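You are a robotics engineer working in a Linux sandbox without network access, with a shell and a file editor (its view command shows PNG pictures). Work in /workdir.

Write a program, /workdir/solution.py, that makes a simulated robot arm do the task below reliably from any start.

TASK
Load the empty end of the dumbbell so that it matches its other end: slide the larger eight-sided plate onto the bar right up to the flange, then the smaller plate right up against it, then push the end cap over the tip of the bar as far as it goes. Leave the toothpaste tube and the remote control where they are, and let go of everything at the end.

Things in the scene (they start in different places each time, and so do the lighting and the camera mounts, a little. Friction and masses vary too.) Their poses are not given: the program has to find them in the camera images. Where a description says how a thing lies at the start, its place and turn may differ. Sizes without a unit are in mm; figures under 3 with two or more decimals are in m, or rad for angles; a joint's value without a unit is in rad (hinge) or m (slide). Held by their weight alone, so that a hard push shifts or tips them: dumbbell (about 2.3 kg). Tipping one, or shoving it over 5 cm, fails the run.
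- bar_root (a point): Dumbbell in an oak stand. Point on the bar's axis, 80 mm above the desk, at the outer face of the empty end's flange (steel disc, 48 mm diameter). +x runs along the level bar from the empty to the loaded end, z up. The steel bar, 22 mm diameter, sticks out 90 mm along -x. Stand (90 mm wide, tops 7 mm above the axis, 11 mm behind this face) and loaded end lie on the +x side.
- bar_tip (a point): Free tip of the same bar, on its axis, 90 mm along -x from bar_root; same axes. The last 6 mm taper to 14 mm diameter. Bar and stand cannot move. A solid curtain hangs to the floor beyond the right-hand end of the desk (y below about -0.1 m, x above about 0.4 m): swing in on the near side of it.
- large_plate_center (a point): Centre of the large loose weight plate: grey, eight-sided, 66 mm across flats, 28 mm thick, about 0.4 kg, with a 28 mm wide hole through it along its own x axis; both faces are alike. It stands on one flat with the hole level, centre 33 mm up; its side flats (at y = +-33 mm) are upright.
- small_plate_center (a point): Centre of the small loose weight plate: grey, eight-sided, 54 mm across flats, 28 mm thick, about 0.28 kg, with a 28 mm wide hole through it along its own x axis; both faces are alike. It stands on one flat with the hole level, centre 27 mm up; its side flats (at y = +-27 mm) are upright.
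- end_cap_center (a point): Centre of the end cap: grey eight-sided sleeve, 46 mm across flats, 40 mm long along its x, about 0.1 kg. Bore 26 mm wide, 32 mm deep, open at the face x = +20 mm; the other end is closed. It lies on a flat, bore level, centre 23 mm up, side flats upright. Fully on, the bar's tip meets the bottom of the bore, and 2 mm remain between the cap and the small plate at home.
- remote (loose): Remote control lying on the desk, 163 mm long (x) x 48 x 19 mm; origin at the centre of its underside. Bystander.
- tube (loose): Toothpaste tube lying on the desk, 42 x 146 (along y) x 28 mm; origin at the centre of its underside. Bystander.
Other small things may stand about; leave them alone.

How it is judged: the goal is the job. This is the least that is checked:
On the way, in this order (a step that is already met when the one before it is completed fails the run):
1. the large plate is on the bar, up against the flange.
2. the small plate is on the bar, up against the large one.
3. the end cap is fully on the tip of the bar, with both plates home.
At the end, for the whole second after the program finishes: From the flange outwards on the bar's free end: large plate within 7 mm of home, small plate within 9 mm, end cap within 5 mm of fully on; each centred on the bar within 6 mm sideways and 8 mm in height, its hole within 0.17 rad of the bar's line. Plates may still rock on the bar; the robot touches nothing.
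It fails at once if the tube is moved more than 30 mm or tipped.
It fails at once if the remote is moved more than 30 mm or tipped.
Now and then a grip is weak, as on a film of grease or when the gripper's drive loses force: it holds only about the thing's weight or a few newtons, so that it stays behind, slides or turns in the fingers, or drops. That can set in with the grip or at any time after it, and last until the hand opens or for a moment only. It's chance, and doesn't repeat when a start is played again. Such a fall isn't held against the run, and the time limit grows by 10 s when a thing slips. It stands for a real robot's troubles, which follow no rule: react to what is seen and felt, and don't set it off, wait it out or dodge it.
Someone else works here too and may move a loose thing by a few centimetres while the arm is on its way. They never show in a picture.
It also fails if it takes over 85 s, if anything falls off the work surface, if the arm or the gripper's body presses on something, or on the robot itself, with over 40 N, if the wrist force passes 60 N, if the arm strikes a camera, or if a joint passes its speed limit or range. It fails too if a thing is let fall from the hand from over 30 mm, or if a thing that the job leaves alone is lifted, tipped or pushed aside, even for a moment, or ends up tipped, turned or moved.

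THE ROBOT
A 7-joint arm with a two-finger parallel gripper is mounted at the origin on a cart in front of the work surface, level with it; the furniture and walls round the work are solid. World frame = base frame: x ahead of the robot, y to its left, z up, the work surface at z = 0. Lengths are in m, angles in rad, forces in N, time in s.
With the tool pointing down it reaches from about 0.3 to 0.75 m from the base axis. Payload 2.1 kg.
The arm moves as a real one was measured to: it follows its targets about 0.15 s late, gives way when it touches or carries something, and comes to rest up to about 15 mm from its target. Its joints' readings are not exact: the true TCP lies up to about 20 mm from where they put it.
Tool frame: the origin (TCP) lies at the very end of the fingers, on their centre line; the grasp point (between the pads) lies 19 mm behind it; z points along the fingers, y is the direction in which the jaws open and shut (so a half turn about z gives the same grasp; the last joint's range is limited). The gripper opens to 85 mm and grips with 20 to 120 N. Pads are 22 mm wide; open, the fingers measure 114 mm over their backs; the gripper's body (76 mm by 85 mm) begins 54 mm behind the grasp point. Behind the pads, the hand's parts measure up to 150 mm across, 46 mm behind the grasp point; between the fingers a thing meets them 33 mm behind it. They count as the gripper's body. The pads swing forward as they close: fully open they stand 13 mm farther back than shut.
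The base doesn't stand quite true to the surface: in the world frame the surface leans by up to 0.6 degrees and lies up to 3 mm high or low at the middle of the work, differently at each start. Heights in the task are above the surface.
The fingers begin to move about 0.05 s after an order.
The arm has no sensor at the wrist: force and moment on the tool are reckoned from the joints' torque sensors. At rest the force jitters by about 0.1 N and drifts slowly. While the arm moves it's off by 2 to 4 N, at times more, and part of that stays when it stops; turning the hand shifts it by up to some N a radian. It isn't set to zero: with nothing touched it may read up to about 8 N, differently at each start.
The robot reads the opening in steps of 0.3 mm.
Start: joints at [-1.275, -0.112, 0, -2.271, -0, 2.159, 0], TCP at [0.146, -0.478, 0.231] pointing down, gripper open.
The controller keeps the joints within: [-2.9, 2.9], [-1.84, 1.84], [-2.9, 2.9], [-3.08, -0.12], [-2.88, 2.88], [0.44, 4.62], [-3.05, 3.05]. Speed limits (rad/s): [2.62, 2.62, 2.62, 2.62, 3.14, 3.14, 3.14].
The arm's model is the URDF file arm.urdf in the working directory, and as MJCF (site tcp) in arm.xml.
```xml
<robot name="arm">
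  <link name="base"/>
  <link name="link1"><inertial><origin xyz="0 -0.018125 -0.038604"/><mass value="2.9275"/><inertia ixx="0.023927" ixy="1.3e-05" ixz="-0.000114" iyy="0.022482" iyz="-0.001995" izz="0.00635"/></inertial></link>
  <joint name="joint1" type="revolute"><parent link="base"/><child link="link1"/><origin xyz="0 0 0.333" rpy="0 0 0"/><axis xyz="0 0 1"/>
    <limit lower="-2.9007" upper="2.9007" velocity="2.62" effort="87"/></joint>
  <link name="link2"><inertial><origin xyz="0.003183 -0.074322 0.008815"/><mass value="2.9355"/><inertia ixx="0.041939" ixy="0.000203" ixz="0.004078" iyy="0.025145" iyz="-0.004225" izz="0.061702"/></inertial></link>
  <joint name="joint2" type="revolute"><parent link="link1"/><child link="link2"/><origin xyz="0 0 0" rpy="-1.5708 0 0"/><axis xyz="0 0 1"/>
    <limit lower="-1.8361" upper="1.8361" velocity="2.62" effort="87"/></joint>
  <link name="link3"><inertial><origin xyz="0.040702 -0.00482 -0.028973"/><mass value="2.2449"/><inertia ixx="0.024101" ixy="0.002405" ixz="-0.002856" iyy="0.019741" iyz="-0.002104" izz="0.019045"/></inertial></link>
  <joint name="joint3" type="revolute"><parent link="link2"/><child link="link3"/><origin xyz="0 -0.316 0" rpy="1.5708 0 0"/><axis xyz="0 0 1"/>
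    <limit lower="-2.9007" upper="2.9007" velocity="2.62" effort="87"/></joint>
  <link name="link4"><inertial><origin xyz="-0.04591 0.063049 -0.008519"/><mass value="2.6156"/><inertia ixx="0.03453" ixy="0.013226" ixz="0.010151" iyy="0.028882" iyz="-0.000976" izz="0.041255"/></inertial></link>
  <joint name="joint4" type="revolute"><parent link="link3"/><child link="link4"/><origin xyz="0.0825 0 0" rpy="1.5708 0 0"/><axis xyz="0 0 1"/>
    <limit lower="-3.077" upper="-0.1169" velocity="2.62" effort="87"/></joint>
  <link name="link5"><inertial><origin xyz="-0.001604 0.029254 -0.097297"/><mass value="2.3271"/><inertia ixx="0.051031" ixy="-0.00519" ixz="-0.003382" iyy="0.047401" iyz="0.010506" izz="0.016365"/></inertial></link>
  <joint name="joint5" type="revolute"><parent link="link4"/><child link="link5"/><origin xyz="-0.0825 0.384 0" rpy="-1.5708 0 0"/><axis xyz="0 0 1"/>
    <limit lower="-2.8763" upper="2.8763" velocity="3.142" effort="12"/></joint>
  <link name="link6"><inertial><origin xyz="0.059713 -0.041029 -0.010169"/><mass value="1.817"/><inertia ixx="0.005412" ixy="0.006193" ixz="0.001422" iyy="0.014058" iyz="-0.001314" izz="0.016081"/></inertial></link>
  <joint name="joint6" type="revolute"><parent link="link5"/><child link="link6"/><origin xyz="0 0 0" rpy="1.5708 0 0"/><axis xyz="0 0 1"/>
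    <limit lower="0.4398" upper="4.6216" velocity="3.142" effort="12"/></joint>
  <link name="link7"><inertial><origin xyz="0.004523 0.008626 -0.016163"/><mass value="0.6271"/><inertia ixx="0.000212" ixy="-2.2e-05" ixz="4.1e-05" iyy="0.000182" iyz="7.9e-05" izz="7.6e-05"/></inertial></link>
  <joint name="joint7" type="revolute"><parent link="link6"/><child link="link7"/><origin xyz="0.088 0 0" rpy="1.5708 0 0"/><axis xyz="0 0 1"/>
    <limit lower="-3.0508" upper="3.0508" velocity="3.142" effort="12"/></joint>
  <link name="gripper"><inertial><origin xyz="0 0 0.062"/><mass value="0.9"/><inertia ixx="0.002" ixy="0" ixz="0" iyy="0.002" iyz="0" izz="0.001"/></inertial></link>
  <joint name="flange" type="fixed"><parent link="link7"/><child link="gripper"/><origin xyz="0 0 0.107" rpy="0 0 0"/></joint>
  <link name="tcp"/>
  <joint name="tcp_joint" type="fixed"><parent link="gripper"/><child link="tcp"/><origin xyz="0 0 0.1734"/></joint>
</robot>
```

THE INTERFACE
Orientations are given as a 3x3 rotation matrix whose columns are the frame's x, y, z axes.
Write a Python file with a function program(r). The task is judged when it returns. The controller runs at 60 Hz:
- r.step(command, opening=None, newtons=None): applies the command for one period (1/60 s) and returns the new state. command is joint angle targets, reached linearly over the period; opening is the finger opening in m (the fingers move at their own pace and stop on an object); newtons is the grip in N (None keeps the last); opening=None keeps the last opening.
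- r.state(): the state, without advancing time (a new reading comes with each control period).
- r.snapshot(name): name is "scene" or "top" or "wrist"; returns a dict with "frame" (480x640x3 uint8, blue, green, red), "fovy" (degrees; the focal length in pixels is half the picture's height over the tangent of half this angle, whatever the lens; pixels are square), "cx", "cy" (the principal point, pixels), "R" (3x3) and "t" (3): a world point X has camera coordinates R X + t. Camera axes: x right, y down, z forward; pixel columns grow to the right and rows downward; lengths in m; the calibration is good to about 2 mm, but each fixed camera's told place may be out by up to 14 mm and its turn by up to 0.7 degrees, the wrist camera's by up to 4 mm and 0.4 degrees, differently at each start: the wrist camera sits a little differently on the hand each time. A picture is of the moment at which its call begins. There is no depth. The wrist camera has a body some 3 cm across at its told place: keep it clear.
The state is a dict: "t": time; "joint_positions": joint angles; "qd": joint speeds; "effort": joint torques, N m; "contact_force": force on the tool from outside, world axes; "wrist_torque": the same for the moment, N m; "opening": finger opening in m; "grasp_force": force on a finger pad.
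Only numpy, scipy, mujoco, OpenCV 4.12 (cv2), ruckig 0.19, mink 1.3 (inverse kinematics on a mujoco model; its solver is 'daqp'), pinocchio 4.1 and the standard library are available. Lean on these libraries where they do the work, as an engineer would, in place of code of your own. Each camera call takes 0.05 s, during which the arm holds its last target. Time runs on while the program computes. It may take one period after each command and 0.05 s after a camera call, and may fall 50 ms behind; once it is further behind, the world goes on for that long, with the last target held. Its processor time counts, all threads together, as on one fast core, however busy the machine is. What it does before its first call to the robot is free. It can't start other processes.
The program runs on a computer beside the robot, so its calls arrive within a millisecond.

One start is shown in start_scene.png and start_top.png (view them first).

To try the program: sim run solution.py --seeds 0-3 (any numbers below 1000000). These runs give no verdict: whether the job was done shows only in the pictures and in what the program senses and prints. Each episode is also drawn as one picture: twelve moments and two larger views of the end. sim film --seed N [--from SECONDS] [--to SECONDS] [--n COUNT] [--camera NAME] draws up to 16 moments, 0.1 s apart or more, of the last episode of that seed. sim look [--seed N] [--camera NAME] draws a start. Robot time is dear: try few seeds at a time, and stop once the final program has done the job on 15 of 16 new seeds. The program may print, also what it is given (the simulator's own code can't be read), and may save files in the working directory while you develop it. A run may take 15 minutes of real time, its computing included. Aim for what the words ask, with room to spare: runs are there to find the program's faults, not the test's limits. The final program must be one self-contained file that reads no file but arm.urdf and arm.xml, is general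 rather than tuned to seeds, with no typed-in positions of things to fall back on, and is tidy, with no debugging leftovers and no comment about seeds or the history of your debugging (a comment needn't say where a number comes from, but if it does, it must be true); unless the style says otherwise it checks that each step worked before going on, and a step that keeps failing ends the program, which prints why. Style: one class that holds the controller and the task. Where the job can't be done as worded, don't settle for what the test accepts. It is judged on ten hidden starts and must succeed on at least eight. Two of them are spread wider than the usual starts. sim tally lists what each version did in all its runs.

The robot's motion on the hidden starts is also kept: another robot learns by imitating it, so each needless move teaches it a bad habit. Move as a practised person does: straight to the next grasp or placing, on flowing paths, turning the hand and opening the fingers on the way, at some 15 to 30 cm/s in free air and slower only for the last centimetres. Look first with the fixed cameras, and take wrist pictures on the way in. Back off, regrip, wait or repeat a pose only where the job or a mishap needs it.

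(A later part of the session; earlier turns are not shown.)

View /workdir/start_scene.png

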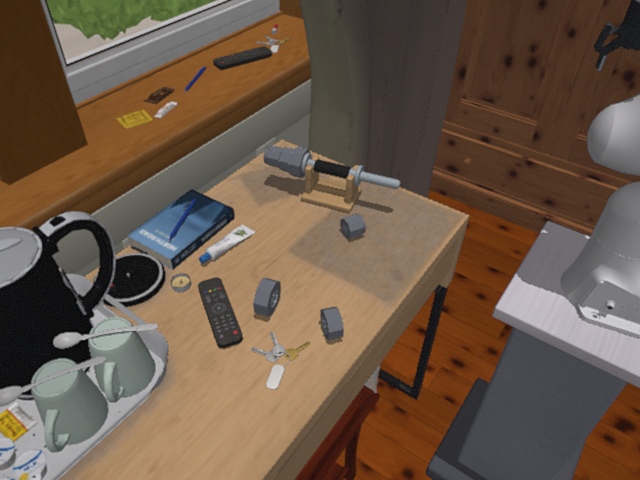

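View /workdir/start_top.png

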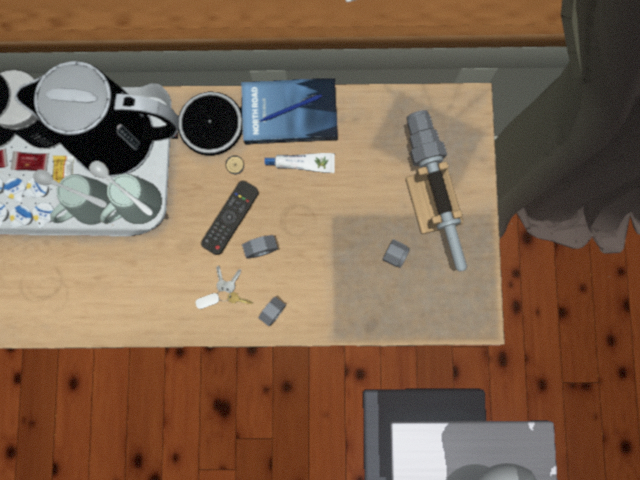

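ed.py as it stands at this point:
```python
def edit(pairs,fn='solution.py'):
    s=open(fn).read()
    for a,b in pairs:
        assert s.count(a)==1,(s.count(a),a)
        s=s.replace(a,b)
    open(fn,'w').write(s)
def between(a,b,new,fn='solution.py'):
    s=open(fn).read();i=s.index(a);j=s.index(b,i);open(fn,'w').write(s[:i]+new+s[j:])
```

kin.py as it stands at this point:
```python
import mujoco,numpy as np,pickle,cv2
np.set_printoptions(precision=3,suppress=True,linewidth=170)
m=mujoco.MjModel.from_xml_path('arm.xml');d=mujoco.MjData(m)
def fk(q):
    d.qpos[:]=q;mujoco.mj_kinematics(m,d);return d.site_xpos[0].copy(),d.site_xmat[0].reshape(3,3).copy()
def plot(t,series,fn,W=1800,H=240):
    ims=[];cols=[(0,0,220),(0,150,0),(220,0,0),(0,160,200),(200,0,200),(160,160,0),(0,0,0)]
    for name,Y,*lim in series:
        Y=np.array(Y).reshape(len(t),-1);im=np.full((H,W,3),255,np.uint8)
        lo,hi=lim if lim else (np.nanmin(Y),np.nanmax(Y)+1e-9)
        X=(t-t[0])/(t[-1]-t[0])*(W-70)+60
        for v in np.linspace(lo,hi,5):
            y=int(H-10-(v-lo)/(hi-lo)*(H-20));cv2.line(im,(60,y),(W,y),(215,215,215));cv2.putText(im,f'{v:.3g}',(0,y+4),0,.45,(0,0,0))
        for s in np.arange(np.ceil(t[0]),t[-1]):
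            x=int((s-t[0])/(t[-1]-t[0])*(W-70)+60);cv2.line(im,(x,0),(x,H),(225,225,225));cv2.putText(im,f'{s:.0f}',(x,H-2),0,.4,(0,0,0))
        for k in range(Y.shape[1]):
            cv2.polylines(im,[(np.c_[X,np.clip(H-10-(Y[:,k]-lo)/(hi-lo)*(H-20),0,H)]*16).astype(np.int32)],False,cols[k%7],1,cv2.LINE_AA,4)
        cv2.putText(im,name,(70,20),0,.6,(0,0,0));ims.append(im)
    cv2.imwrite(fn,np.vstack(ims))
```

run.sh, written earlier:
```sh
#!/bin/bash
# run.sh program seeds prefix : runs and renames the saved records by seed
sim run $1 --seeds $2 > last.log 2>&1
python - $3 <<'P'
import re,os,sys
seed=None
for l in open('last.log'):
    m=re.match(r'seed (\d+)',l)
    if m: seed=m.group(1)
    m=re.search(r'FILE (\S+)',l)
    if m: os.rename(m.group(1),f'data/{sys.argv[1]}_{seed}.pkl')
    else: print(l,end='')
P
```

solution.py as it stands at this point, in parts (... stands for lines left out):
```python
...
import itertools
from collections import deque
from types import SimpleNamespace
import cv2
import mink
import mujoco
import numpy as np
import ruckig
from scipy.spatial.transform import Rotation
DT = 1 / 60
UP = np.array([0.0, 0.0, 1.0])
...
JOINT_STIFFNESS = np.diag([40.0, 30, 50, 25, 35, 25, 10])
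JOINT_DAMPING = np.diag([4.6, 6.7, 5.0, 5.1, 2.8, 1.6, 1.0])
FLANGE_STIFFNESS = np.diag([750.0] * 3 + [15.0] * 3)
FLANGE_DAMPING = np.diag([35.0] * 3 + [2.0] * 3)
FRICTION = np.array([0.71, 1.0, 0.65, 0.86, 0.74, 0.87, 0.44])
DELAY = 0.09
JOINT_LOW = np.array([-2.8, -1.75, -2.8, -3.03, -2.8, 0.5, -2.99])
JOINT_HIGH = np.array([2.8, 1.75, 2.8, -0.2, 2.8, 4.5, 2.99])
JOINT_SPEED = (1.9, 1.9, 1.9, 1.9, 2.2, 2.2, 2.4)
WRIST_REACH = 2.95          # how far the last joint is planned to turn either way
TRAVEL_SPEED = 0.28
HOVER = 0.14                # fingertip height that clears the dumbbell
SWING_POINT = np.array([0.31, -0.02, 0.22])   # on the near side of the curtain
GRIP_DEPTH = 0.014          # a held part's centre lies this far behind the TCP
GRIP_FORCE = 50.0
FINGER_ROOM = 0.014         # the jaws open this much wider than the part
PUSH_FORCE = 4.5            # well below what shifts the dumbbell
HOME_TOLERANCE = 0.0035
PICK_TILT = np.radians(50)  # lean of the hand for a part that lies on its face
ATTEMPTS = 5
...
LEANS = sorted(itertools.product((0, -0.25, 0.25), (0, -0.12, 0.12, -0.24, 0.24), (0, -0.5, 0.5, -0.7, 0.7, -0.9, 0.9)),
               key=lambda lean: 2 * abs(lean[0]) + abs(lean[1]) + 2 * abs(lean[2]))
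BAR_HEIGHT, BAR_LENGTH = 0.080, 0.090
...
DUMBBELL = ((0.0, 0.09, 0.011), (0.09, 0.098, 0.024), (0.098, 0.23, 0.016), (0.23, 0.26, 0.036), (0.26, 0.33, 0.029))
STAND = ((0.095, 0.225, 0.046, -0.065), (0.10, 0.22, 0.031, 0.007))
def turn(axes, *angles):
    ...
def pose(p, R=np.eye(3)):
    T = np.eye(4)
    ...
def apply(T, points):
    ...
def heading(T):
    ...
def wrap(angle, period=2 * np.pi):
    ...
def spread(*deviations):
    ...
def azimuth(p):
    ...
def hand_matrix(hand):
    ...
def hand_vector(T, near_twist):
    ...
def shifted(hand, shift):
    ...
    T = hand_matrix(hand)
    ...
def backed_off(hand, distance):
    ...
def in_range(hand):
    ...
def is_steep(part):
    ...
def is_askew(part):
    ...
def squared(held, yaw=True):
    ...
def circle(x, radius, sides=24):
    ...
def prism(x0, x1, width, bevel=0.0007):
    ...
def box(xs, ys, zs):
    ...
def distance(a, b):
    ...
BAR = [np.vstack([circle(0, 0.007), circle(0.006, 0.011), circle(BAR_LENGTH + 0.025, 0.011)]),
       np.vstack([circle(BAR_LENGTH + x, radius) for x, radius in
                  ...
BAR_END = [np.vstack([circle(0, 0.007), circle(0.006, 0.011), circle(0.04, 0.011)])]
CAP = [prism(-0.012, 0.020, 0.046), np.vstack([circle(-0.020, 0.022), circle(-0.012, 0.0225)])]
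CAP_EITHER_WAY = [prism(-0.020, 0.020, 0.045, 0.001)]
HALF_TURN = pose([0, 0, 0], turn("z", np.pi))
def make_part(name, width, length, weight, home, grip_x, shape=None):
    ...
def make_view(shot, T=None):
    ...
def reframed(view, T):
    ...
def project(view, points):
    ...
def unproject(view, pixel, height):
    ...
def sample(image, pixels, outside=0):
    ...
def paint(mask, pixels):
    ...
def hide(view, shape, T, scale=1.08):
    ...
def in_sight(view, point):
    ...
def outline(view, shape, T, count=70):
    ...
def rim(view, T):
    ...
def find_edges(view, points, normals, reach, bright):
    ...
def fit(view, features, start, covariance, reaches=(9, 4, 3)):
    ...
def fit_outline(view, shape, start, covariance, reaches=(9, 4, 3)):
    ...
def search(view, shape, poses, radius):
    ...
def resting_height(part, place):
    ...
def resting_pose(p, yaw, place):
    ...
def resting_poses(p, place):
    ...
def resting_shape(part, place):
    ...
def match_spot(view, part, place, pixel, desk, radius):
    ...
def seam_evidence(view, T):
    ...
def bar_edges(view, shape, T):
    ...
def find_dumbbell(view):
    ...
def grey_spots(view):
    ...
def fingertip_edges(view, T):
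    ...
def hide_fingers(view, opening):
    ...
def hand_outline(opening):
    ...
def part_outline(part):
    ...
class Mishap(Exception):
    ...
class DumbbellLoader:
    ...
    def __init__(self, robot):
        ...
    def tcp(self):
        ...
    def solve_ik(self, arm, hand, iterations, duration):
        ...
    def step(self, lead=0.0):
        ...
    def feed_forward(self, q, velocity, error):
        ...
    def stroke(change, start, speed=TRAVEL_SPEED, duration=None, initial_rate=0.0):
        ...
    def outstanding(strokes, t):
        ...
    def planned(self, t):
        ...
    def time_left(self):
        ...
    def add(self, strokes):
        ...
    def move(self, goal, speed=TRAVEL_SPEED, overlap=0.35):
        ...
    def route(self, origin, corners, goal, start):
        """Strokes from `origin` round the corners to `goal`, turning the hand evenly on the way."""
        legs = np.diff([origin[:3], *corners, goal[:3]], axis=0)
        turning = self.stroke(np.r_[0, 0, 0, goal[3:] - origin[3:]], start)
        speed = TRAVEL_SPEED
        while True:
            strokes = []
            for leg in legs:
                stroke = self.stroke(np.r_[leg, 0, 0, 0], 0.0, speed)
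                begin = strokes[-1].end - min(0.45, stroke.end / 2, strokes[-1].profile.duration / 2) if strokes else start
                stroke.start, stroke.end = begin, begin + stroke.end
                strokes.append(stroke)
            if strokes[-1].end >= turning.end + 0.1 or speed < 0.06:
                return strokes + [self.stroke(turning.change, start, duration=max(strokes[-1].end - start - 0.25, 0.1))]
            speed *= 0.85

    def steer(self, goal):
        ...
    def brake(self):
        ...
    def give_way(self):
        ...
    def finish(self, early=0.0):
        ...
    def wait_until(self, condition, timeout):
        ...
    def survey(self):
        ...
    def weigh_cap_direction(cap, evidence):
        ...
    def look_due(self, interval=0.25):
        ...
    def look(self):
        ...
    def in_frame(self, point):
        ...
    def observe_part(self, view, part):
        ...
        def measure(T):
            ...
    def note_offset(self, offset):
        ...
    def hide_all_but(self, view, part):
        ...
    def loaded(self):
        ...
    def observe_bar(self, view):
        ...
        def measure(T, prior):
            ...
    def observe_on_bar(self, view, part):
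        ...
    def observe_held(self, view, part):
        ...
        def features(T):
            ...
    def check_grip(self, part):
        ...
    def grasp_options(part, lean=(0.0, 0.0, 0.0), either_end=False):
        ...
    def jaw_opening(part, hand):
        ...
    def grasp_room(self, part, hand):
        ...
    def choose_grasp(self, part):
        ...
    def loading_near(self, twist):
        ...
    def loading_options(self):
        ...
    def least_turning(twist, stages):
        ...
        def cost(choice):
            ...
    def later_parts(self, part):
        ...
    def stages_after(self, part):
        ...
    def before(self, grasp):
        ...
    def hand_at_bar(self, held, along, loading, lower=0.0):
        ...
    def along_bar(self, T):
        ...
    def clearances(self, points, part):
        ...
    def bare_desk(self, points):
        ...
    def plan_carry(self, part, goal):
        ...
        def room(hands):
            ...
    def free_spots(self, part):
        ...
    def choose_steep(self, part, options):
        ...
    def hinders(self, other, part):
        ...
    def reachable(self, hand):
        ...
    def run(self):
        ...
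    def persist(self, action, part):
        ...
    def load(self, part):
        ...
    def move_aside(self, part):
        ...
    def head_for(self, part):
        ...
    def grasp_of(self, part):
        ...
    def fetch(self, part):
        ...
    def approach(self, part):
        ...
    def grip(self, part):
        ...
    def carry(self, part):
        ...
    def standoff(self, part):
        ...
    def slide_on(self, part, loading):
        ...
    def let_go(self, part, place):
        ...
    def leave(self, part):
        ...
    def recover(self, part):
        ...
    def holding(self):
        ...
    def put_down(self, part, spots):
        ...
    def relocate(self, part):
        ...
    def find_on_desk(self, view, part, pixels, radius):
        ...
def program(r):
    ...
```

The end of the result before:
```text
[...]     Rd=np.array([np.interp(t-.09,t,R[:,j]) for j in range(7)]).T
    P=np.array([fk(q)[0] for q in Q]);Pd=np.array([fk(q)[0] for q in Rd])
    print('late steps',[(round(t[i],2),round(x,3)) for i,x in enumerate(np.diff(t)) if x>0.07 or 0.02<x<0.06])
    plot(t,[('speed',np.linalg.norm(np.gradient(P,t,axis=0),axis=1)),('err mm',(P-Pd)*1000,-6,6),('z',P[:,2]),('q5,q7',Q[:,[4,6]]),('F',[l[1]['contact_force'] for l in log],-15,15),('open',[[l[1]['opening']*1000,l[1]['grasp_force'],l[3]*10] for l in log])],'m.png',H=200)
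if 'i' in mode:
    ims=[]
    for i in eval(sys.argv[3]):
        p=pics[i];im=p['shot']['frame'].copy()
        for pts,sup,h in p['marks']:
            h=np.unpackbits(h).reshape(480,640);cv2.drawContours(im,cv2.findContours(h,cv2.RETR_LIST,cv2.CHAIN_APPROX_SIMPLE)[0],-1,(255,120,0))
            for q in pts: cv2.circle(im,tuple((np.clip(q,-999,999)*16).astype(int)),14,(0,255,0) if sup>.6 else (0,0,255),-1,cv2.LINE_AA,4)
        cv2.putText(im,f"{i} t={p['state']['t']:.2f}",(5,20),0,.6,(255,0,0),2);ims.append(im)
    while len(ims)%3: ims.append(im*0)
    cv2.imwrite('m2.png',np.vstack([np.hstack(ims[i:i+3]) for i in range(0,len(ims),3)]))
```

```bash
cd /workdir && sed -n 1225,1390p solution.py; cat run.sh; python show.py 5 e | sed -n 20,70p; python show.py 5 p 9 20
```

View /workdir/m.png

```text
                self.check_grip(part)
                if near and self.observe_bar(view):
                    bar_seen, loading = self.clock, self.loading_near(loading[0])
                self.steer(self.hand_at_bar(part.held, -standoff, loading))
            else:
                self.step()
        return loading

    def standoff(self, part):
        """How far before the tip the part's centre comes into line; less if the bar is close to the arm."""
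        return part.length / 2 + np.clip(np.hypot(*self.bar.T[:2, 3]) - 0.34, 0.02, 0.036)

    def slide_on(self, part, loading):
        """Thread the part over the tip and push it gently until it stops."""
        entry, free = -part.length / 2, None
        legs = ((entry + 0.008, 0.055, 0.0), (part.home - 0.006, 0.11, 0.0005), (part.home + 0.008, 0.035, 0.0015))
        at, stopped = self.along_bar(self.tcp() @ part.held), False
        for along, speed, lower in legs:
            if stopped or along < at:
                continue
            self.move(self.hand_at_bar(part.held, along, loading, lower), speed, overlap=0.32 if free is None else 0.22)
            end = self.clock + self.time_left() + (DELAY if along > part.home else -0.22)
            while self.clock < end and not stopped:
                meeting = entry - 0.006 < at < entry + 0.008 or at > part.home - 0.025
                if self.look_due(0.2 if at < entry else 0.35) and not meeting:
                    view, in_tool = self.look()
                    if at < entry and self.observe_held(in_tool, part):
                        self.check_grip(part)
                    self.observe_bar(view)
                    self.steer(self.hand_at_bar(part.held, along, loading, lower))
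                else:
                    self.step()
                at, push = self.along_bar(self.tcp() @ part.held), -self.force @ self.bar.T[:3, 0]
                self.yielding = at > entry - 0.002
                if free is None or not self.yielding:
                    free = push if free is None else free + 0.2 * (push - free)
                lag = self.along_bar(hand_matrix(self.planned(self.clock - DELAY)) @ part.held) - at
                stopped = lag > 0.008 or lag > 0.003 and push - free > PUSH_FORCE
        self.give_way()
        if part.home - at > 0.007:
            raise Mishap(f"the {part.name} stuck {1000 * (part.home - at):.0f} mm short of home")

    def let_go(self, part, place):
        """Open the fingers and start to draw them out."""
        part.T, part.place = self.tcp() @ part.held, place
        self.carried, self.payload, self.opening = None, 0.0, min(part.width + FINGER_ROOM, 0.085)
        if not self.wait_until(lambda: self.state["opening"] > part.width + 0.002, 1.5):
            raise RuntimeError("the fingers do not open")
        self.yielding = False
        self.move(backed_off(self.goal, max(self.desk + HOVER - self.goal[2], 0.078)), overlap=1.0)

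    def leave(self, part):
        """Let go and head for the next part, checking on the way out that this one is home."""
        self.let_go(part, "bar")
        clear = self.clock + self.time_left() - 0.12
        for following in self.later_parts(part)[:1]:
            self.head_for(following)
        self.wait_until(lambda: self.clock > clear, 2.0)
        if not self.observe_on_bar(self.look()[0], part):
            part.place = "lost"
            raise Mishap(f"the {part.name} is not to be seen on the bar")
        short = part.home - self.along_bar(part.T)
        if short > HOME_TOLERANCE:
            raise Mishap(f"the {part.name} is {1000 * short:.0f} mm short of home")

    # ------------------------------------------------------------ after a mishap

    def recover(self, part):
        """Get the hand free and above everything, knowing where the part is."""
        self.watch_grip = False
        for other in self.parts:
            other.grasp = None
        self.brake()
        self.finish()
        if self.carried:
            T = self.tcp() @ part.held
            along = self.along_bar(T)
            in_line = np.linalg.norm(apply(np.linalg.inv(self.bar.T), T[:3, 3])[1:]) < 0.012
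            if self.holding() and in_line and along > (0.005 if part.is_cap else 0.012):
                self.let_go(part, "bar")
                self.finish()
                return
            if self.holding() and in_line and along > -self.standoff(part):
                self.move(shifted(self.goal, -(along + self.standoff(part)) * self.bar.T[:3, 0]), 0.08)
                self.finish()
            self.yielding = False
            if self.holding():
                spots = [np.r_[part.T[:2, 3], self.desk + part.width / 2], *self.free_spots(part)]
                return self.put_down(part, sorted(spots, key=lambda p: np.linalg.norm((p - self.goal[:3])[:2])))
            part.T, part.place = self.tcp() @ part.held, "lost"
            self.carried, self.payload = None, 0.0
        self.yielding, self.opening = False, min(part.width + FINGER_ROOM, 0.085)
        self.wait_until(lambda: self.state["opening"] > part.width + 0.002, 0.3)
        height = self.desk + (0.2 if part.place == "lost" else HOVER)
        self.move(backed_off(self.goal, max(height - self.goal[2], 0.0)), overlap=1.0)
        if part.place == "lost":
            self.relocate(part)

    def holding(self):
        return self.state["opening"] > 0.03 and self.state["grasp_force"] > 0.3

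    def put_down(self, part, spots):
        """Stand the held part on a flat, hole level, at the first of the spots where the hand can."""
        goal = None
        for spot in spots[:48:4]:
            if is_steep(part):
                goal = self.choose_steep(part, [hand_vector(pose(spot, turn("z", yaw)) @ np.linalg.inv(part.held), 0.0)
                                                for yaw in np.arange(12) * np.pi / 6])
            else:
                T = pose(spot, turn("z", azimuth(spot) + np.clip(self.goal[3], -2.7, 2.7) + np.pi))
                goal = in_range(hand_vector(T @ np.linalg.inv(part.held), self.goal[3]))
            if goal is not None:
                break
        if goal is None:
            raise RuntimeError(f"there is no room to put the {part.name} down")
        self.yielding, self.watch_grip = False, False
        if np.linalg.norm((goal - self.goal) * [1, 1, 0, 0.05, 0.05, 0.05]) > 0.015:
            self.add(self.plan_carry(part, np.r_[goal[:2], max(self.goal[2], goal[2] + 0.045), goal[3:]]))
        self.wait_until(lambda: self.time_left() < 0.2 or not self.holding(), 8.0)
        self.move(shifted(goal, -0.002 * UP), 0.07, overlap=0.2)
        free = self.force[2]
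        self.wait_until(lambda: self.time_left() < -DELAY or self.force[2] - free > part.weight + 3
                        or not self.holding(), 8.0)
        if not self.holding():
            raise Mishap(f"the {part.name} slipped out of the fingers")
        self.give_way()
        self.let_go(part, "standing")
        part.T = resting_pose(np.r_[part.T[:2, 3], self.desk + part.width / 2], heading(part.T), "standing")
        part.measured, part.evidence = False, 0.0

    def relocate(self, part):
        """Find a lost part: on the bar, on the desk under the hand, or else with the overhead camera."""
        self.move(np.r_[self.goal[:4], 0, 0])
        self.finish()
        view, _ = self.look()
        local = apply(np.linalg.inv(self.bar.T), part.T[:3, 3])
        if local[0] > -part.length / 2 and np.linalg.norm(local[1:]) < 0.02 and self.observe_on_bar(view, part):
            part.place = "bar"
            return
        if self.find_on_desk(view, part, [project(view, np.r_[self.goal[:2], self.desk])], 0.15):
            return
        self.add(self.route(self.goal, [], np.r_[SWING_POINT, self.goal[3:]], self.clock))
        self.finish()
        top = reframed(make_view(self.robot.snapshot("top")), pose(np.zeros(3) if self.offset is None else -self.offset))
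        self.state = self.robot.state()
        if not self.find_on_desk(top, part, grey_spots(top), 0.012):
            raise RuntimeError(f"the {part.name} is nowhere to be seen")

    def find_on_desk(self, view, part, pixels, radius):
        view = self.hide_all_but(view, part)
        score, T, place = max(((*match_spot(view, part, place, pixel, self.desk, radius), place)
                               for pixel in pixels for place in ("standing", "lying")),
                              key=lambda match: match[0], default=(0.0, None, None))
        if score < 1.25:
            return False
        part.T, part.place, part.measured, part.evidence = T, place, False, 0.0
        return True


def program(r):
    try:
        DumbbellLoader(r).run()
    except RuntimeError as error:
        print(f"Stopped: {error}")
#!/bin/bash
# run.sh program seeds prefix : runs and renames the saved records by seed
sim run $1 --seeds $2 > last.log 2>&1
python - $3 <<'P'
import re,os,sys
seed=None
for l in open('last.log'):
    m=re.match(r'seed (\d+)',l)
    if m: seed=m.group(1)
    m=re.search(r'FILE (\S+)',l)
    if m: os.system(f'cat {m.group(1)}* > data/{sys.argv[1]}_{seed}.pkl; rm {m.group(1)}*')
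    else: print(l,end='')
P
7.10 #17 held True [ -1.4   0.2 -16. ] [0.3 1.1 0.2] sup 0.81/100 12ms
7.10 #17 bar True [431.3 142.6  83.5] [ 5.9 -0.1  0. ] sup 1.00/34 16ms rel [-20.9  71.3  -0.6]
7.32 #18 held True [ -1.3   0.2 -16. ] [0.3 1.2 0. ] sup 0.85/100 14ms
7.32 #18 bar True [431.2 142.8  83.7] [ 6.1 -0.2  0. ] sup 1.00/37 12ms rel [-33.8  46.9   0.3]
7.40 == slide_on large plate goal [380.6 137.   67.5] [166.6   0.7  -1.4]
7.53 #19 held True [ -1.3   0.2 -16.1] [ 0.4  1.2 -0.1] sup 0.87/100 13ms
7.53 #19 bar True [431.2 143.4  85.3] [ 6.2 -0.3  0. ] sup 0.97/31 12ms rel [-44.3  15.9  -2.5]
7.75 #20 held True [ -1.3   0.3 -15.9] [0.4 1.2 0.1] sup 0.85/100 11ms
7.75 #20 bar True [431.4 143.2  85.4] [ 6.4 -0.4  0. ] sup 1.00/30 12ms rel [-45.9   0.8  -1.8]
7.97 #21 held True [ -1.3   0.3 -16. ] [ 0.4  1.1 -0.2] sup 0.86/100 10ms
7.97 #21 bar True [431.4 142.7  85.5] [ 6.5 -0.5  0. ] sup 1.00/38 12ms rel [-33.2   1.9   0.4]
8.18 #22 held True [ -1.3   0.2 -16. ] [ 0.5  1.2 -0.2] sup 0.77/100 10ms
8.18 #22 bar True [431.4 142.4  85.5] [ 6.6 -0.5  0. ] sup 0.97/39 12ms rel [-21.1   0.8   0.3]
8.55 #23 bar True [432.9 142.   85.6] [ 6.7 -0.6 -0. ] sup 0.96/45 8ms rel [-2.5  0.4  0.2]
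8.92 #24 bar True [431.9 141.   85.4] [ 6.7 -0.8 -0. ] sup 0.92/36 11ms rel [39.   0.6  0.4]
9.55 == leave large plate goal [505.1 147.9  69. ] [170.7   1.1  -1.2]
9.55 == let_go large plate goal [505.1 147.9  69. ] [170.7   1.1  -1.2]
10.55 #25 on_bar True [507.1 149.4  85. ] [ 7.2 -0.4  0. ] sup 0.95/41 14ms SHORT 0.4
10.55 == fetch small plate goal [474.  273.9  96.6] [ 50.7  -0.  -51.6]
11.00 #26 part True [457.  192.9  31.9] [68.  0.  0.] sup 0.98/46 13ms
11.27 #27 part False [457.  192.9  31.9] [68.  0.  0.] sup 1.00/24 13ms
11.53 #28 part True [459.1 195.5  29.8] [68.4  0.   0. ] sup 1.00/50 8ms
11.80 #29 part True [462.6 193.9  30.1] [67.5  0.   0. ] sup 0.97/70 6ms
12.07 #30 part True [461.3 190.1  29. ] [67.9  0.   0. ] sup 1.00/70 8ms
12.33 #31 part True [460.9 191.2  29.5] [68.  0.  0.] sup 0.97/70 6ms
12.77 == grip small plate goal [459.5 181.3  19.6] [ 60.8  -0.  -51.6]
13.65 == put_down small plate goal [467.4 239.5  66.2] [ 55.2   0.  -51.6]
15.10 == let_go small plate goal [469.3 251.5  22.6] [ 76.1  -0.3 -51.4]
15.17 == fetch small plate goal [445.8 342.3  97.4] [ 66.8  -0.3 -51.4]
16.58 #32 part True [472.9 259.   30.3] [-85.3   0.    0. ] sup 1.00/70 14ms
16.85 #33 part True [472.1 258.3  31.6] [-85.6   0.    0. ] sup 0.99/70 5ms
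17.12 #34 part True [471.3 256.8  31.9] [-85.4   0.    0. ] sup 1.00/70 6ms
17.38 #35 part True [470.7 255.8  30.2] [-85.3   0.    0. ] sup 0.99/70 7ms
17.65 #36 part True [469.8 255.9  30.6] [-85.5   0.    0. ] sup 1.00/70 5ms
17.92 #37 part True [468.5 256.7  31.1] [-85.2   0.    0. ] sup 0.99/70 3ms
18.35 == grip small plate goal [468.3 258.2  17.1] [65.9  0.   0. ]
18.52 == carry small plate goal [468.3 258.2  17.1] [65.9  0.   0. ]
18.88 #38 held True [  0.6   0.3 -13.1] [ 0.  -0.4 -0.2] sup 0.80/102 14ms
19.20 #39 held True [  0.6   0.3 -13.2] [ 0.1 -0.4 -0.4] sup 0.82/102 12ms
19.52 #40 held True [  0.7   0.3 -13.1] [ 0.1 -0.4 -0.5] sup 0.83/102 12ms
19.73 #41 held True [  0.7   0.3 -13.1] [ 0.1 -0.4 -0.5] sup 0.82/102 19ms
19.73 #41 bar True [431.9 141.6  82.7] [ 6.6 -0.9  0. ] sup 1.00/17 16ms rel [-26.4  94.9   2.3]
19.95 #42 held True [  0.8   0.3 -13.1] [ 0.1 -0.4 -0.6] sup 0.79/102 16ms
19.95 #42 bar True [431.8 142.3  83.1] [ 6.5 -0.9 -0. ] sup 1.00/21 16ms rel [-50.5  71.8   1.1]
20.17 #43 held True [  0.8   0.3 -13.1] [ 0.1 -0.4 -0.7] sup 0.81/102 12ms
20.17 #43 bar True [431.4 142.8  83.3] [ 6.5 -0.9  0. ] sup 1.00/29 12ms rel [-50.4  39.7  -1.4]
20.18 == slide_on small plate goal [382.7 136.8  69.5] [166.9   0.7  -0.5]
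20.38 #44 held True [  0.8   0.4 -13. ] [ 0.2 -0.4 -1. ] sup 0.82/102 11ms
20.38 #44 bar True [431.4 143.1  85. ] [ 6.5 -0.9  0. ] sup 1.00/29 12ms rel [-50.4  10.1  -2.8]
20.60 #45 held True [  0.8   0.4 -13. ] [ 0.2 -0.3 -1.1] sup 0.84/102 10ms
20.60 #45 bar True [431.5 142.7  85.2] [ 6.6 -0.9  0. ] sup 1.00/30 8ms rel [-41.6   1.2  -1.9]
late steps [(np.float64(9.63), np.float64(0.167))]
```

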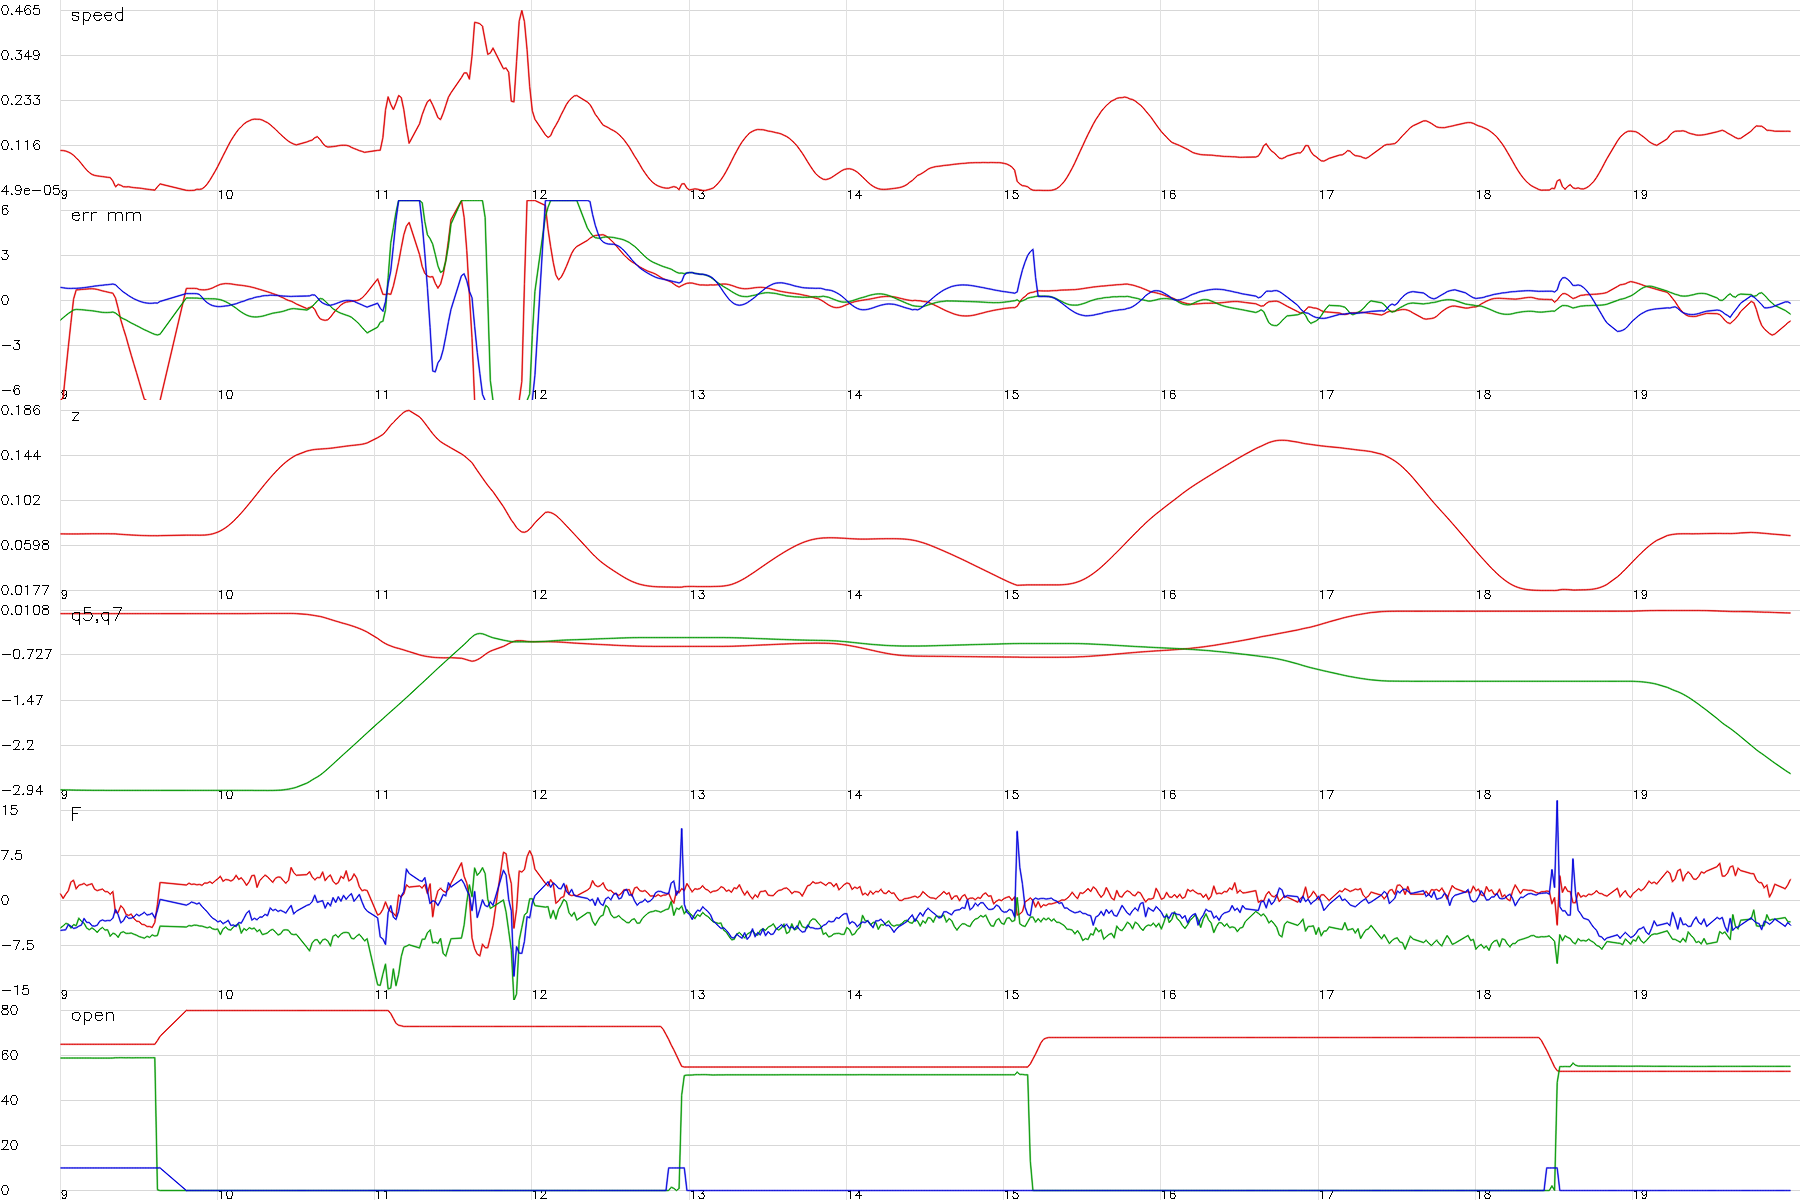

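```bash
cd /workdir && cp solution.py v4.py && python - <<'E'
from ed import *
edit([("""        turning = self.stroke(np.r_[0, 0, 0, goal[3:] - origin[3:]], start)
        speed = TRAVEL_SPEED
""","""        turning = np.r_[0, 0, 0, goal[3:] - origin[3:]]
        lean = max(np.linalg.norm(origin[4:]), np.linalg.norm(goal[4:]))  # a leaning hand swings the wrist wide
        turn_time = self.stroke(turning, 0.0).end * (1 + max(lean - 0.1, 0))
        speed = TRAVEL_SPEED
"""),
("""            if strokes[-1].end >= turning.end + 0.1 or speed < 0.06:
                return strokes + [self.stroke(turning.change, start, duration=max(strokes[-1].end - start - 0.25, 0.1))]
""","""            travel_time = strokes[-1].end - start
            if travel_time >= turn_time + 0.1 or speed < 0.06:
                return strokes + [self.stroke(turning, start, duration=max(travel_time - 0.25, turn_time, 0.1))]
"""),
("""        self.move(shifted(goal, -0.002 * UP), 0.07, overlap=0.2)
""","""        self.move(shifted(goal, 0.008 * UP), 0.1, overlap=0.2)
        self.move(shifted(goal, -0.004 * UP), 0.025, overlap=0.25)
"""),
])
E
python show.py 3 p; python show.py 3 e | grep ==
```

View /workdir/m.png

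```text
late steps []
0.15 == fetch large plate goal [ 145.7 -478.2  229.8] [-0.   0.  -0.2]
6.97 == grip large plate goal [672.8 274.2  23.9] [ 0.2 -0.   0. ]
7.13 == carry large plate goal [672.8 274.2  23.9] [ 0.2 -0.   0. ]
9.35 == slide_on large plate goal [379.4  91.2  67.1] [-180.2   -6.8   -2.3]
11.50 == leave large plate goal [500.5 118.9  67.4] [-179.3   -7.    -2.2]
11.50 == let_go large plate goal [500.5 118.9  67.4] [-179.3   -7.    -2.2]
12.40 == fetch small plate goal [509.4 436.2 144.2] [-63.  -0.   0.]
14.53 == grip small plate goal [516.4 442.8  15.9] [-63.   0.   0.]
14.70 == carry small plate goal [516.4 442.8  15.9] [-63.   0.   0.]
16.88 == slide_on small plate goal [377.7  91.3  67.2] [-180.2   -6.8   -2.8]
18.82 == leave small plate goal [471.2 113.5  65.6] [-179.9   -7.    -2. ]
18.82 == let_go small plate goal [471.2 113.5  65.6] [-179.9   -7.    -2. ]
19.72 == fetch end cap goal [374.4 326.7 142. ] [-130.5    0.    -0. ]
21.57 == grip end cap goal [378.3 337.1  10.6] [-132.    0.    0.]
21.73 == carry end cap goal [378.3 337.1  10.6] [-132.    0.    0.]
23.27 == slide_on end cap goal [376.3  90.2  68.9] [-180.    -6.8   -1.7]
24.92 == leave end cap goal [441.1 106.6  67.1] [-180.1   -7.    -0.8]
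24.92 == let_go end cap goal [441.1 106.6  67.1] [-180.1   -7.    -0.8]
```

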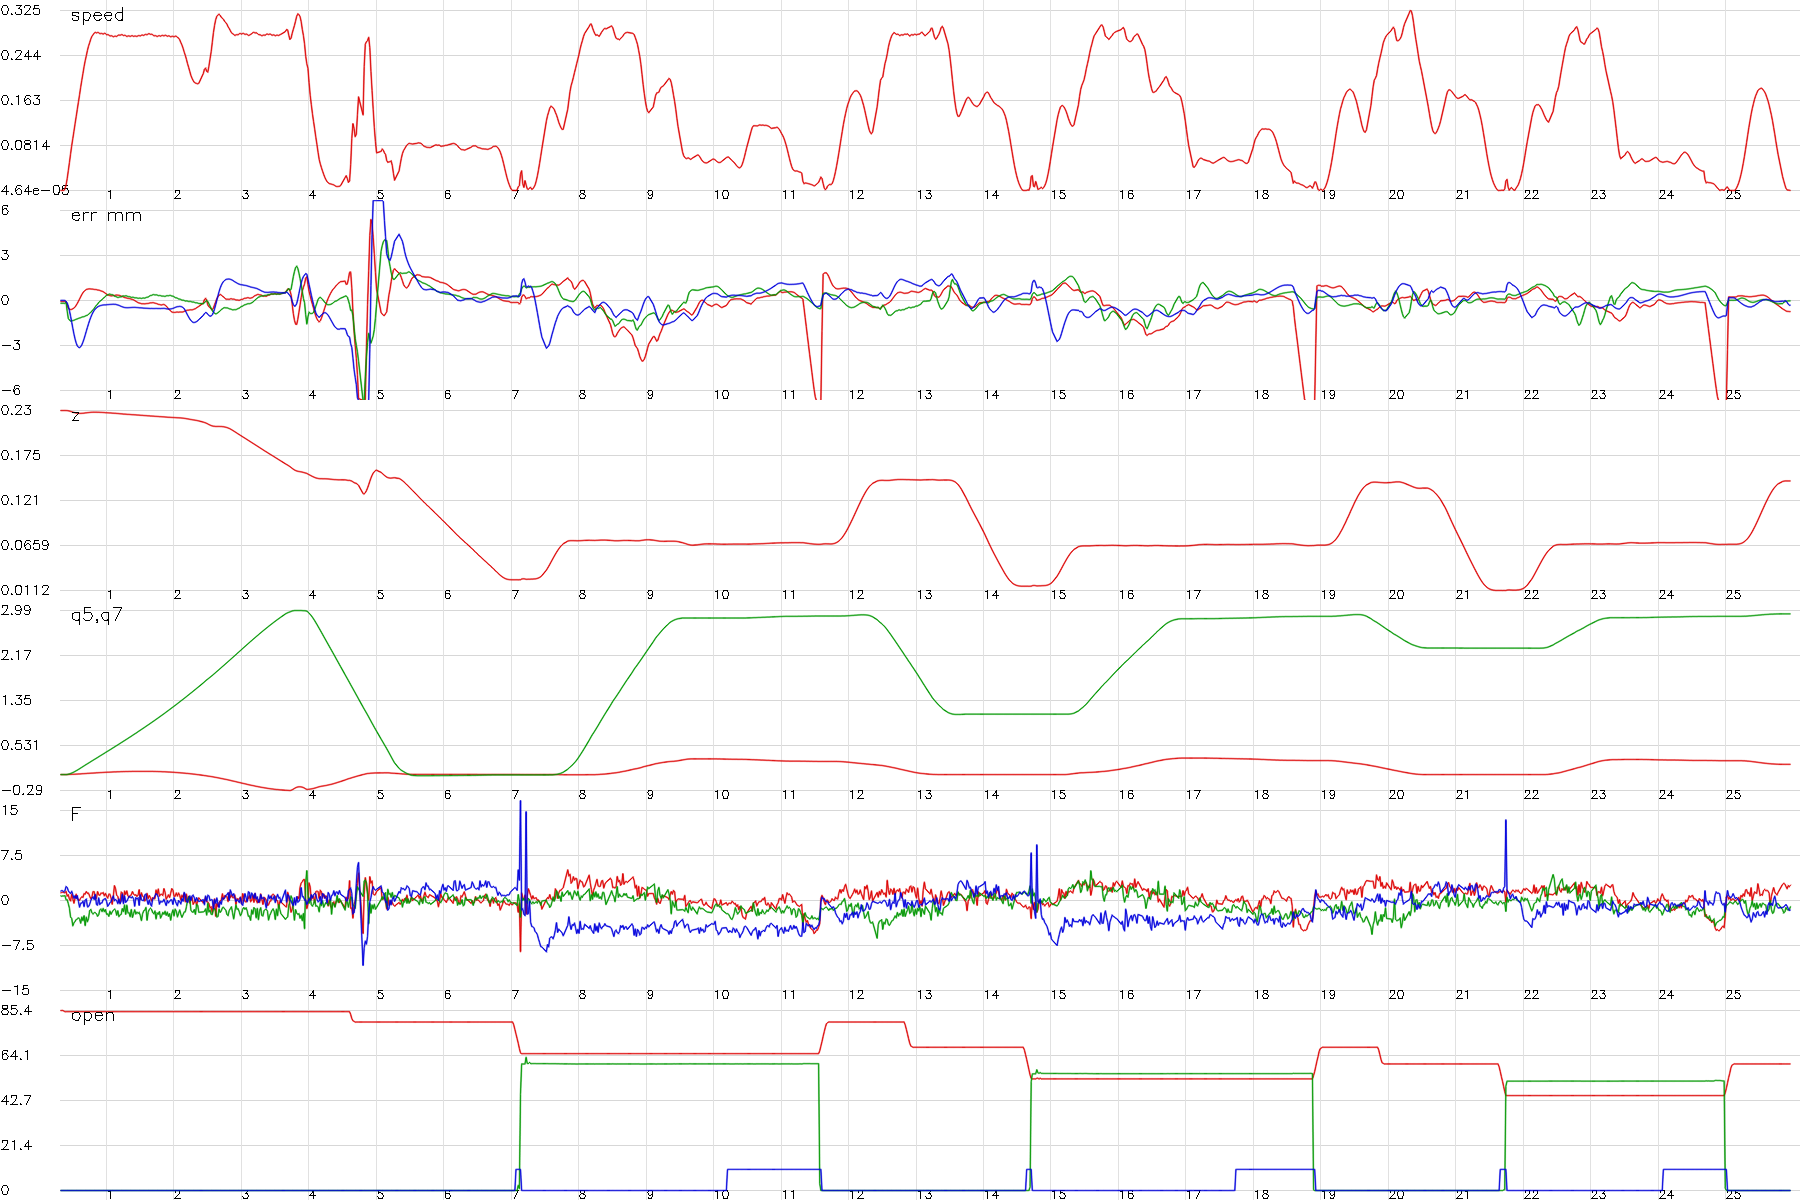

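```bash
cd /workdir && python show.py 3 e | head -18; python - <<'E'
from kin import *
log,pics,ev=pickle.load(open('data/r_3.pkl','rb'))
np.set_printoptions(precision=3,suppress=True,linewidth=200)
for l in log:
    if 4.45<l[1]['t']<5.1: print(round(l[1]['t'],3),l[2],l[0]-l[2])
E
```

```text
0.15 == fetch large plate goal [ 145.7 -478.2  229.8] [-0.   0.  -0.2]
2.42 #3 bar True [427.9  95.9  88.2] [13.7 -0.1  0. ] sup 0.97/39 12ms
3.63 #4 part True [675.1 279.   40.1] [22.  0.  0.] sup 0.86/37 14ms
4.52 #5 part True [671.6 275.5  39.3] [21.6  0.   0. ] sup 0.97/70 6ms
4.78 #6 part True [672.7 273.   37. ] [21.9  0.   0. ] sup 0.99/70 8ms
5.05 #7 part True [674.8 271.1  34.7] [21.7  0.   0. ] sup 1.00/70 6ms
5.32 #8 part True [674.9 272.2  35.8] [22.  0.  0.] sup 0.87/70 8ms
5.58 #9 part True [674.8 272.7  36.2] [22.  0.  0.] sup 0.86/70 7ms
5.85 #10 part True [674.4 273.1  36. ] [22.2  0.   0. ] sup 0.84/70 8ms
6.12 #11 part True [673.5 273.6  37.1] [22.4  0.   0. ] sup 0.79/70 6ms
6.38 #12 part True [672.8 274.2  37.9] [22.4  0.   0. ] sup 0.73/70 8ms
6.97 == grip large plate goal [672.8 274.2  23.9] [ 0.2 -0.   0. ]
7.13 == carry large plate goal [672.8 274.2  23.9] [ 0.2 -0.   0. ]
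7.50 #13 held True [ -1.5   0.3 -15.5] [ 0.1  1.8 -0.4] sup 0.90/99 8ms
7.82 #14 held True [ -1.4   0.4 -15.5] [ 0.1  1.8 -0.6] sup 0.90/99 11ms
8.13 #15 held True [ -1.4   0.4 -15.4] [ 0.2  1.8 -0.7] sup 0.81/100 13ms
8.45 #16 held True [ -1.4   0.5 -15.5] [ 0.2  1.7 -0.9] sup 0.90/100 14ms
8.77 #17 held True [ -1.3   0.5 -15.5] [ 0.2  1.7 -1. ] sup 0.89/100 12ms
4.467 [ 0.364  0.501  0.042 -1.738 -0.088  2.483  1.721] [-0.055  0.028  0.057  0.049  0.06  -0.041 -0.342]
4.533 [ 0.335  0.5    0.071 -1.739 -0.064  2.483  1.561] [-0.061 -0.023  0.066 -0.028  0.042  0.005 -0.291]
4.55 [ 0.336  0.512  0.067 -1.712 -0.053  2.446  1.521] [ 0.051  0.168 -0.049  0.257  0.068 -0.2   -0.282]
4.567 [ 0.334  0.523  0.069 -1.685 -0.047  2.409  1.481] [-0.044  0.096  0.044  0.19   0.039 -0.204 -0.298]
4.583 [ 0.334  0.535  0.069 -1.658 -0.04   2.373  1.441] [-0.003  0.113  0.009  0.209  0.041 -0.203 -0.295]
4.6 [ 0.335  0.547  0.067 -1.631 -0.034  2.336  1.401] [ 0.037  0.121 -0.035  0.219  0.047 -0.206 -0.295]
4.617 [ 0.337  0.559  0.064 -1.602 -0.028  2.299  1.361] [ 0.033  0.127 -0.034  0.23   0.047 -0.21  -0.301]
4.633 [ 0.34   0.572  0.06  -1.573 -0.022  2.263  1.32 ] [ 0.045  0.136 -0.047  0.245  0.044 -0.211 -0.303]
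4.65 [ 0.345  0.586  0.053 -1.544 -0.017  2.226  1.28 ] [ 0.069  0.158 -0.075  0.299  0.047 -0.271 -0.305]
4.667 [ 0.351  0.6    0.046 -1.514 -0.013  2.189  1.24 ] [ 0.067  0.167 -0.07   0.307  0.04  -0.255 -0.31 ]
4.683 [ 0.358  0.615  0.036 -1.483 -0.009  2.153  1.2  ] [ 0.072  0.178 -0.078  0.316  0.039 -0.247 -0.313]
4.7 [ 0.367  0.63   0.026 -1.451 -0.004  2.119  1.16 ] [ 0.074  0.189 -0.085  0.318  0.039 -0.225 -0.316]
4.717 [ 0.373  0.635  0.017 -1.441  0.001  2.107  1.12 ] [ 0.019  0.001 -0.046  0.069  0.05  -0.101 -0.331]
4.733 [ 0.375  0.635  0.014 -1.441  0.006  2.107  1.08 ] [-0.045 -0.118  0.023 -0.112  0.057  0.045 -0.389]
4.8 [ 0.376  0.634  0.007 -1.441  0.015  2.106  0.935] [-0.011 -0.028  0.008  0.024  0.021 -0.022 -0.289]
4.817 [ 0.375  0.636  0.01  -1.44   0.017  2.104  0.896] [-0.017  0.013  0.035  0.04   0.023 -0.037 -0.317]
4.833 [ 0.375  0.636  0.008 -1.44   0.02   2.104  0.858] [ 0.021 -0.052 -0.028 -0.025  0.037 -0.048 -0.318]
4.85 [ 0.375  0.637  0.007 -1.44   0.023  2.104  0.82 ] [ 0.015 -0.003 -0.017  0.023  0.023 -0.06  -0.304]
4.867 [ 0.375  0.638  0.006 -1.438  0.025  2.103  0.782] [ 0.024  0.03  -0.024  0.063  0.02  -0.073 -0.3  ]
4.883 [ 0.375  0.639  0.005 -1.436  0.026  2.101  0.745] [ 0.024  0.034 -0.023  0.061  0.022 -0.067 -0.297]
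4.9 [ 0.375  0.64   0.005 -1.434  0.028  2.099  0.709] [ 0.023  0.034 -0.023  0.057  0.026 -0.063 -0.293]
4.917 [ 0.375  0.642  0.004 -1.431  0.028  2.096  0.672] [ 0.018  0.038 -0.014  0.058  0.021 -0.056 -0.296]
4.933 [ 0.375  0.643  0.004 -1.429  0.029  2.093  0.636] [ 0.019  0.035 -0.021  0.056  0.023 -0.04  -0.295]
4.95 [ 0.375  0.645  0.003 -1.426  0.029  2.091  0.6  ] [ 0.018  0.033 -0.021  0.055  0.022 -0.034 -0.292]
4.967 [ 0.375  0.646  0.003 -1.423  0.029  2.088  0.564] [ 0.017  0.03  -0.02   0.053  0.019 -0.033 -0.29 ]
4.983 [ 0.375  0.648  0.002 -1.421  0.03   2.085  0.529] [ 0.016  0.025 -0.02   0.05   0.02  -0.033 -0.29 ]
5.0 [ 0.375  0.649  0.002 -1.419  0.03   2.083  0.494] [ 0.015  0.02  -0.022  0.049  0.025 -0.037 -0.34 ]
5.067 [ 0.376  0.651  0.    -1.414  0.032  2.078  0.361] [ 0.007  0.009 -0.016  0.044  0.02  -0.046 -0.272]
5.083 [ 0.376  0.655  0.    -1.408  0.031  2.072  0.329] [ 0.023  0.075 -0.017  0.132 -0.015 -0.089 -0.258]
```

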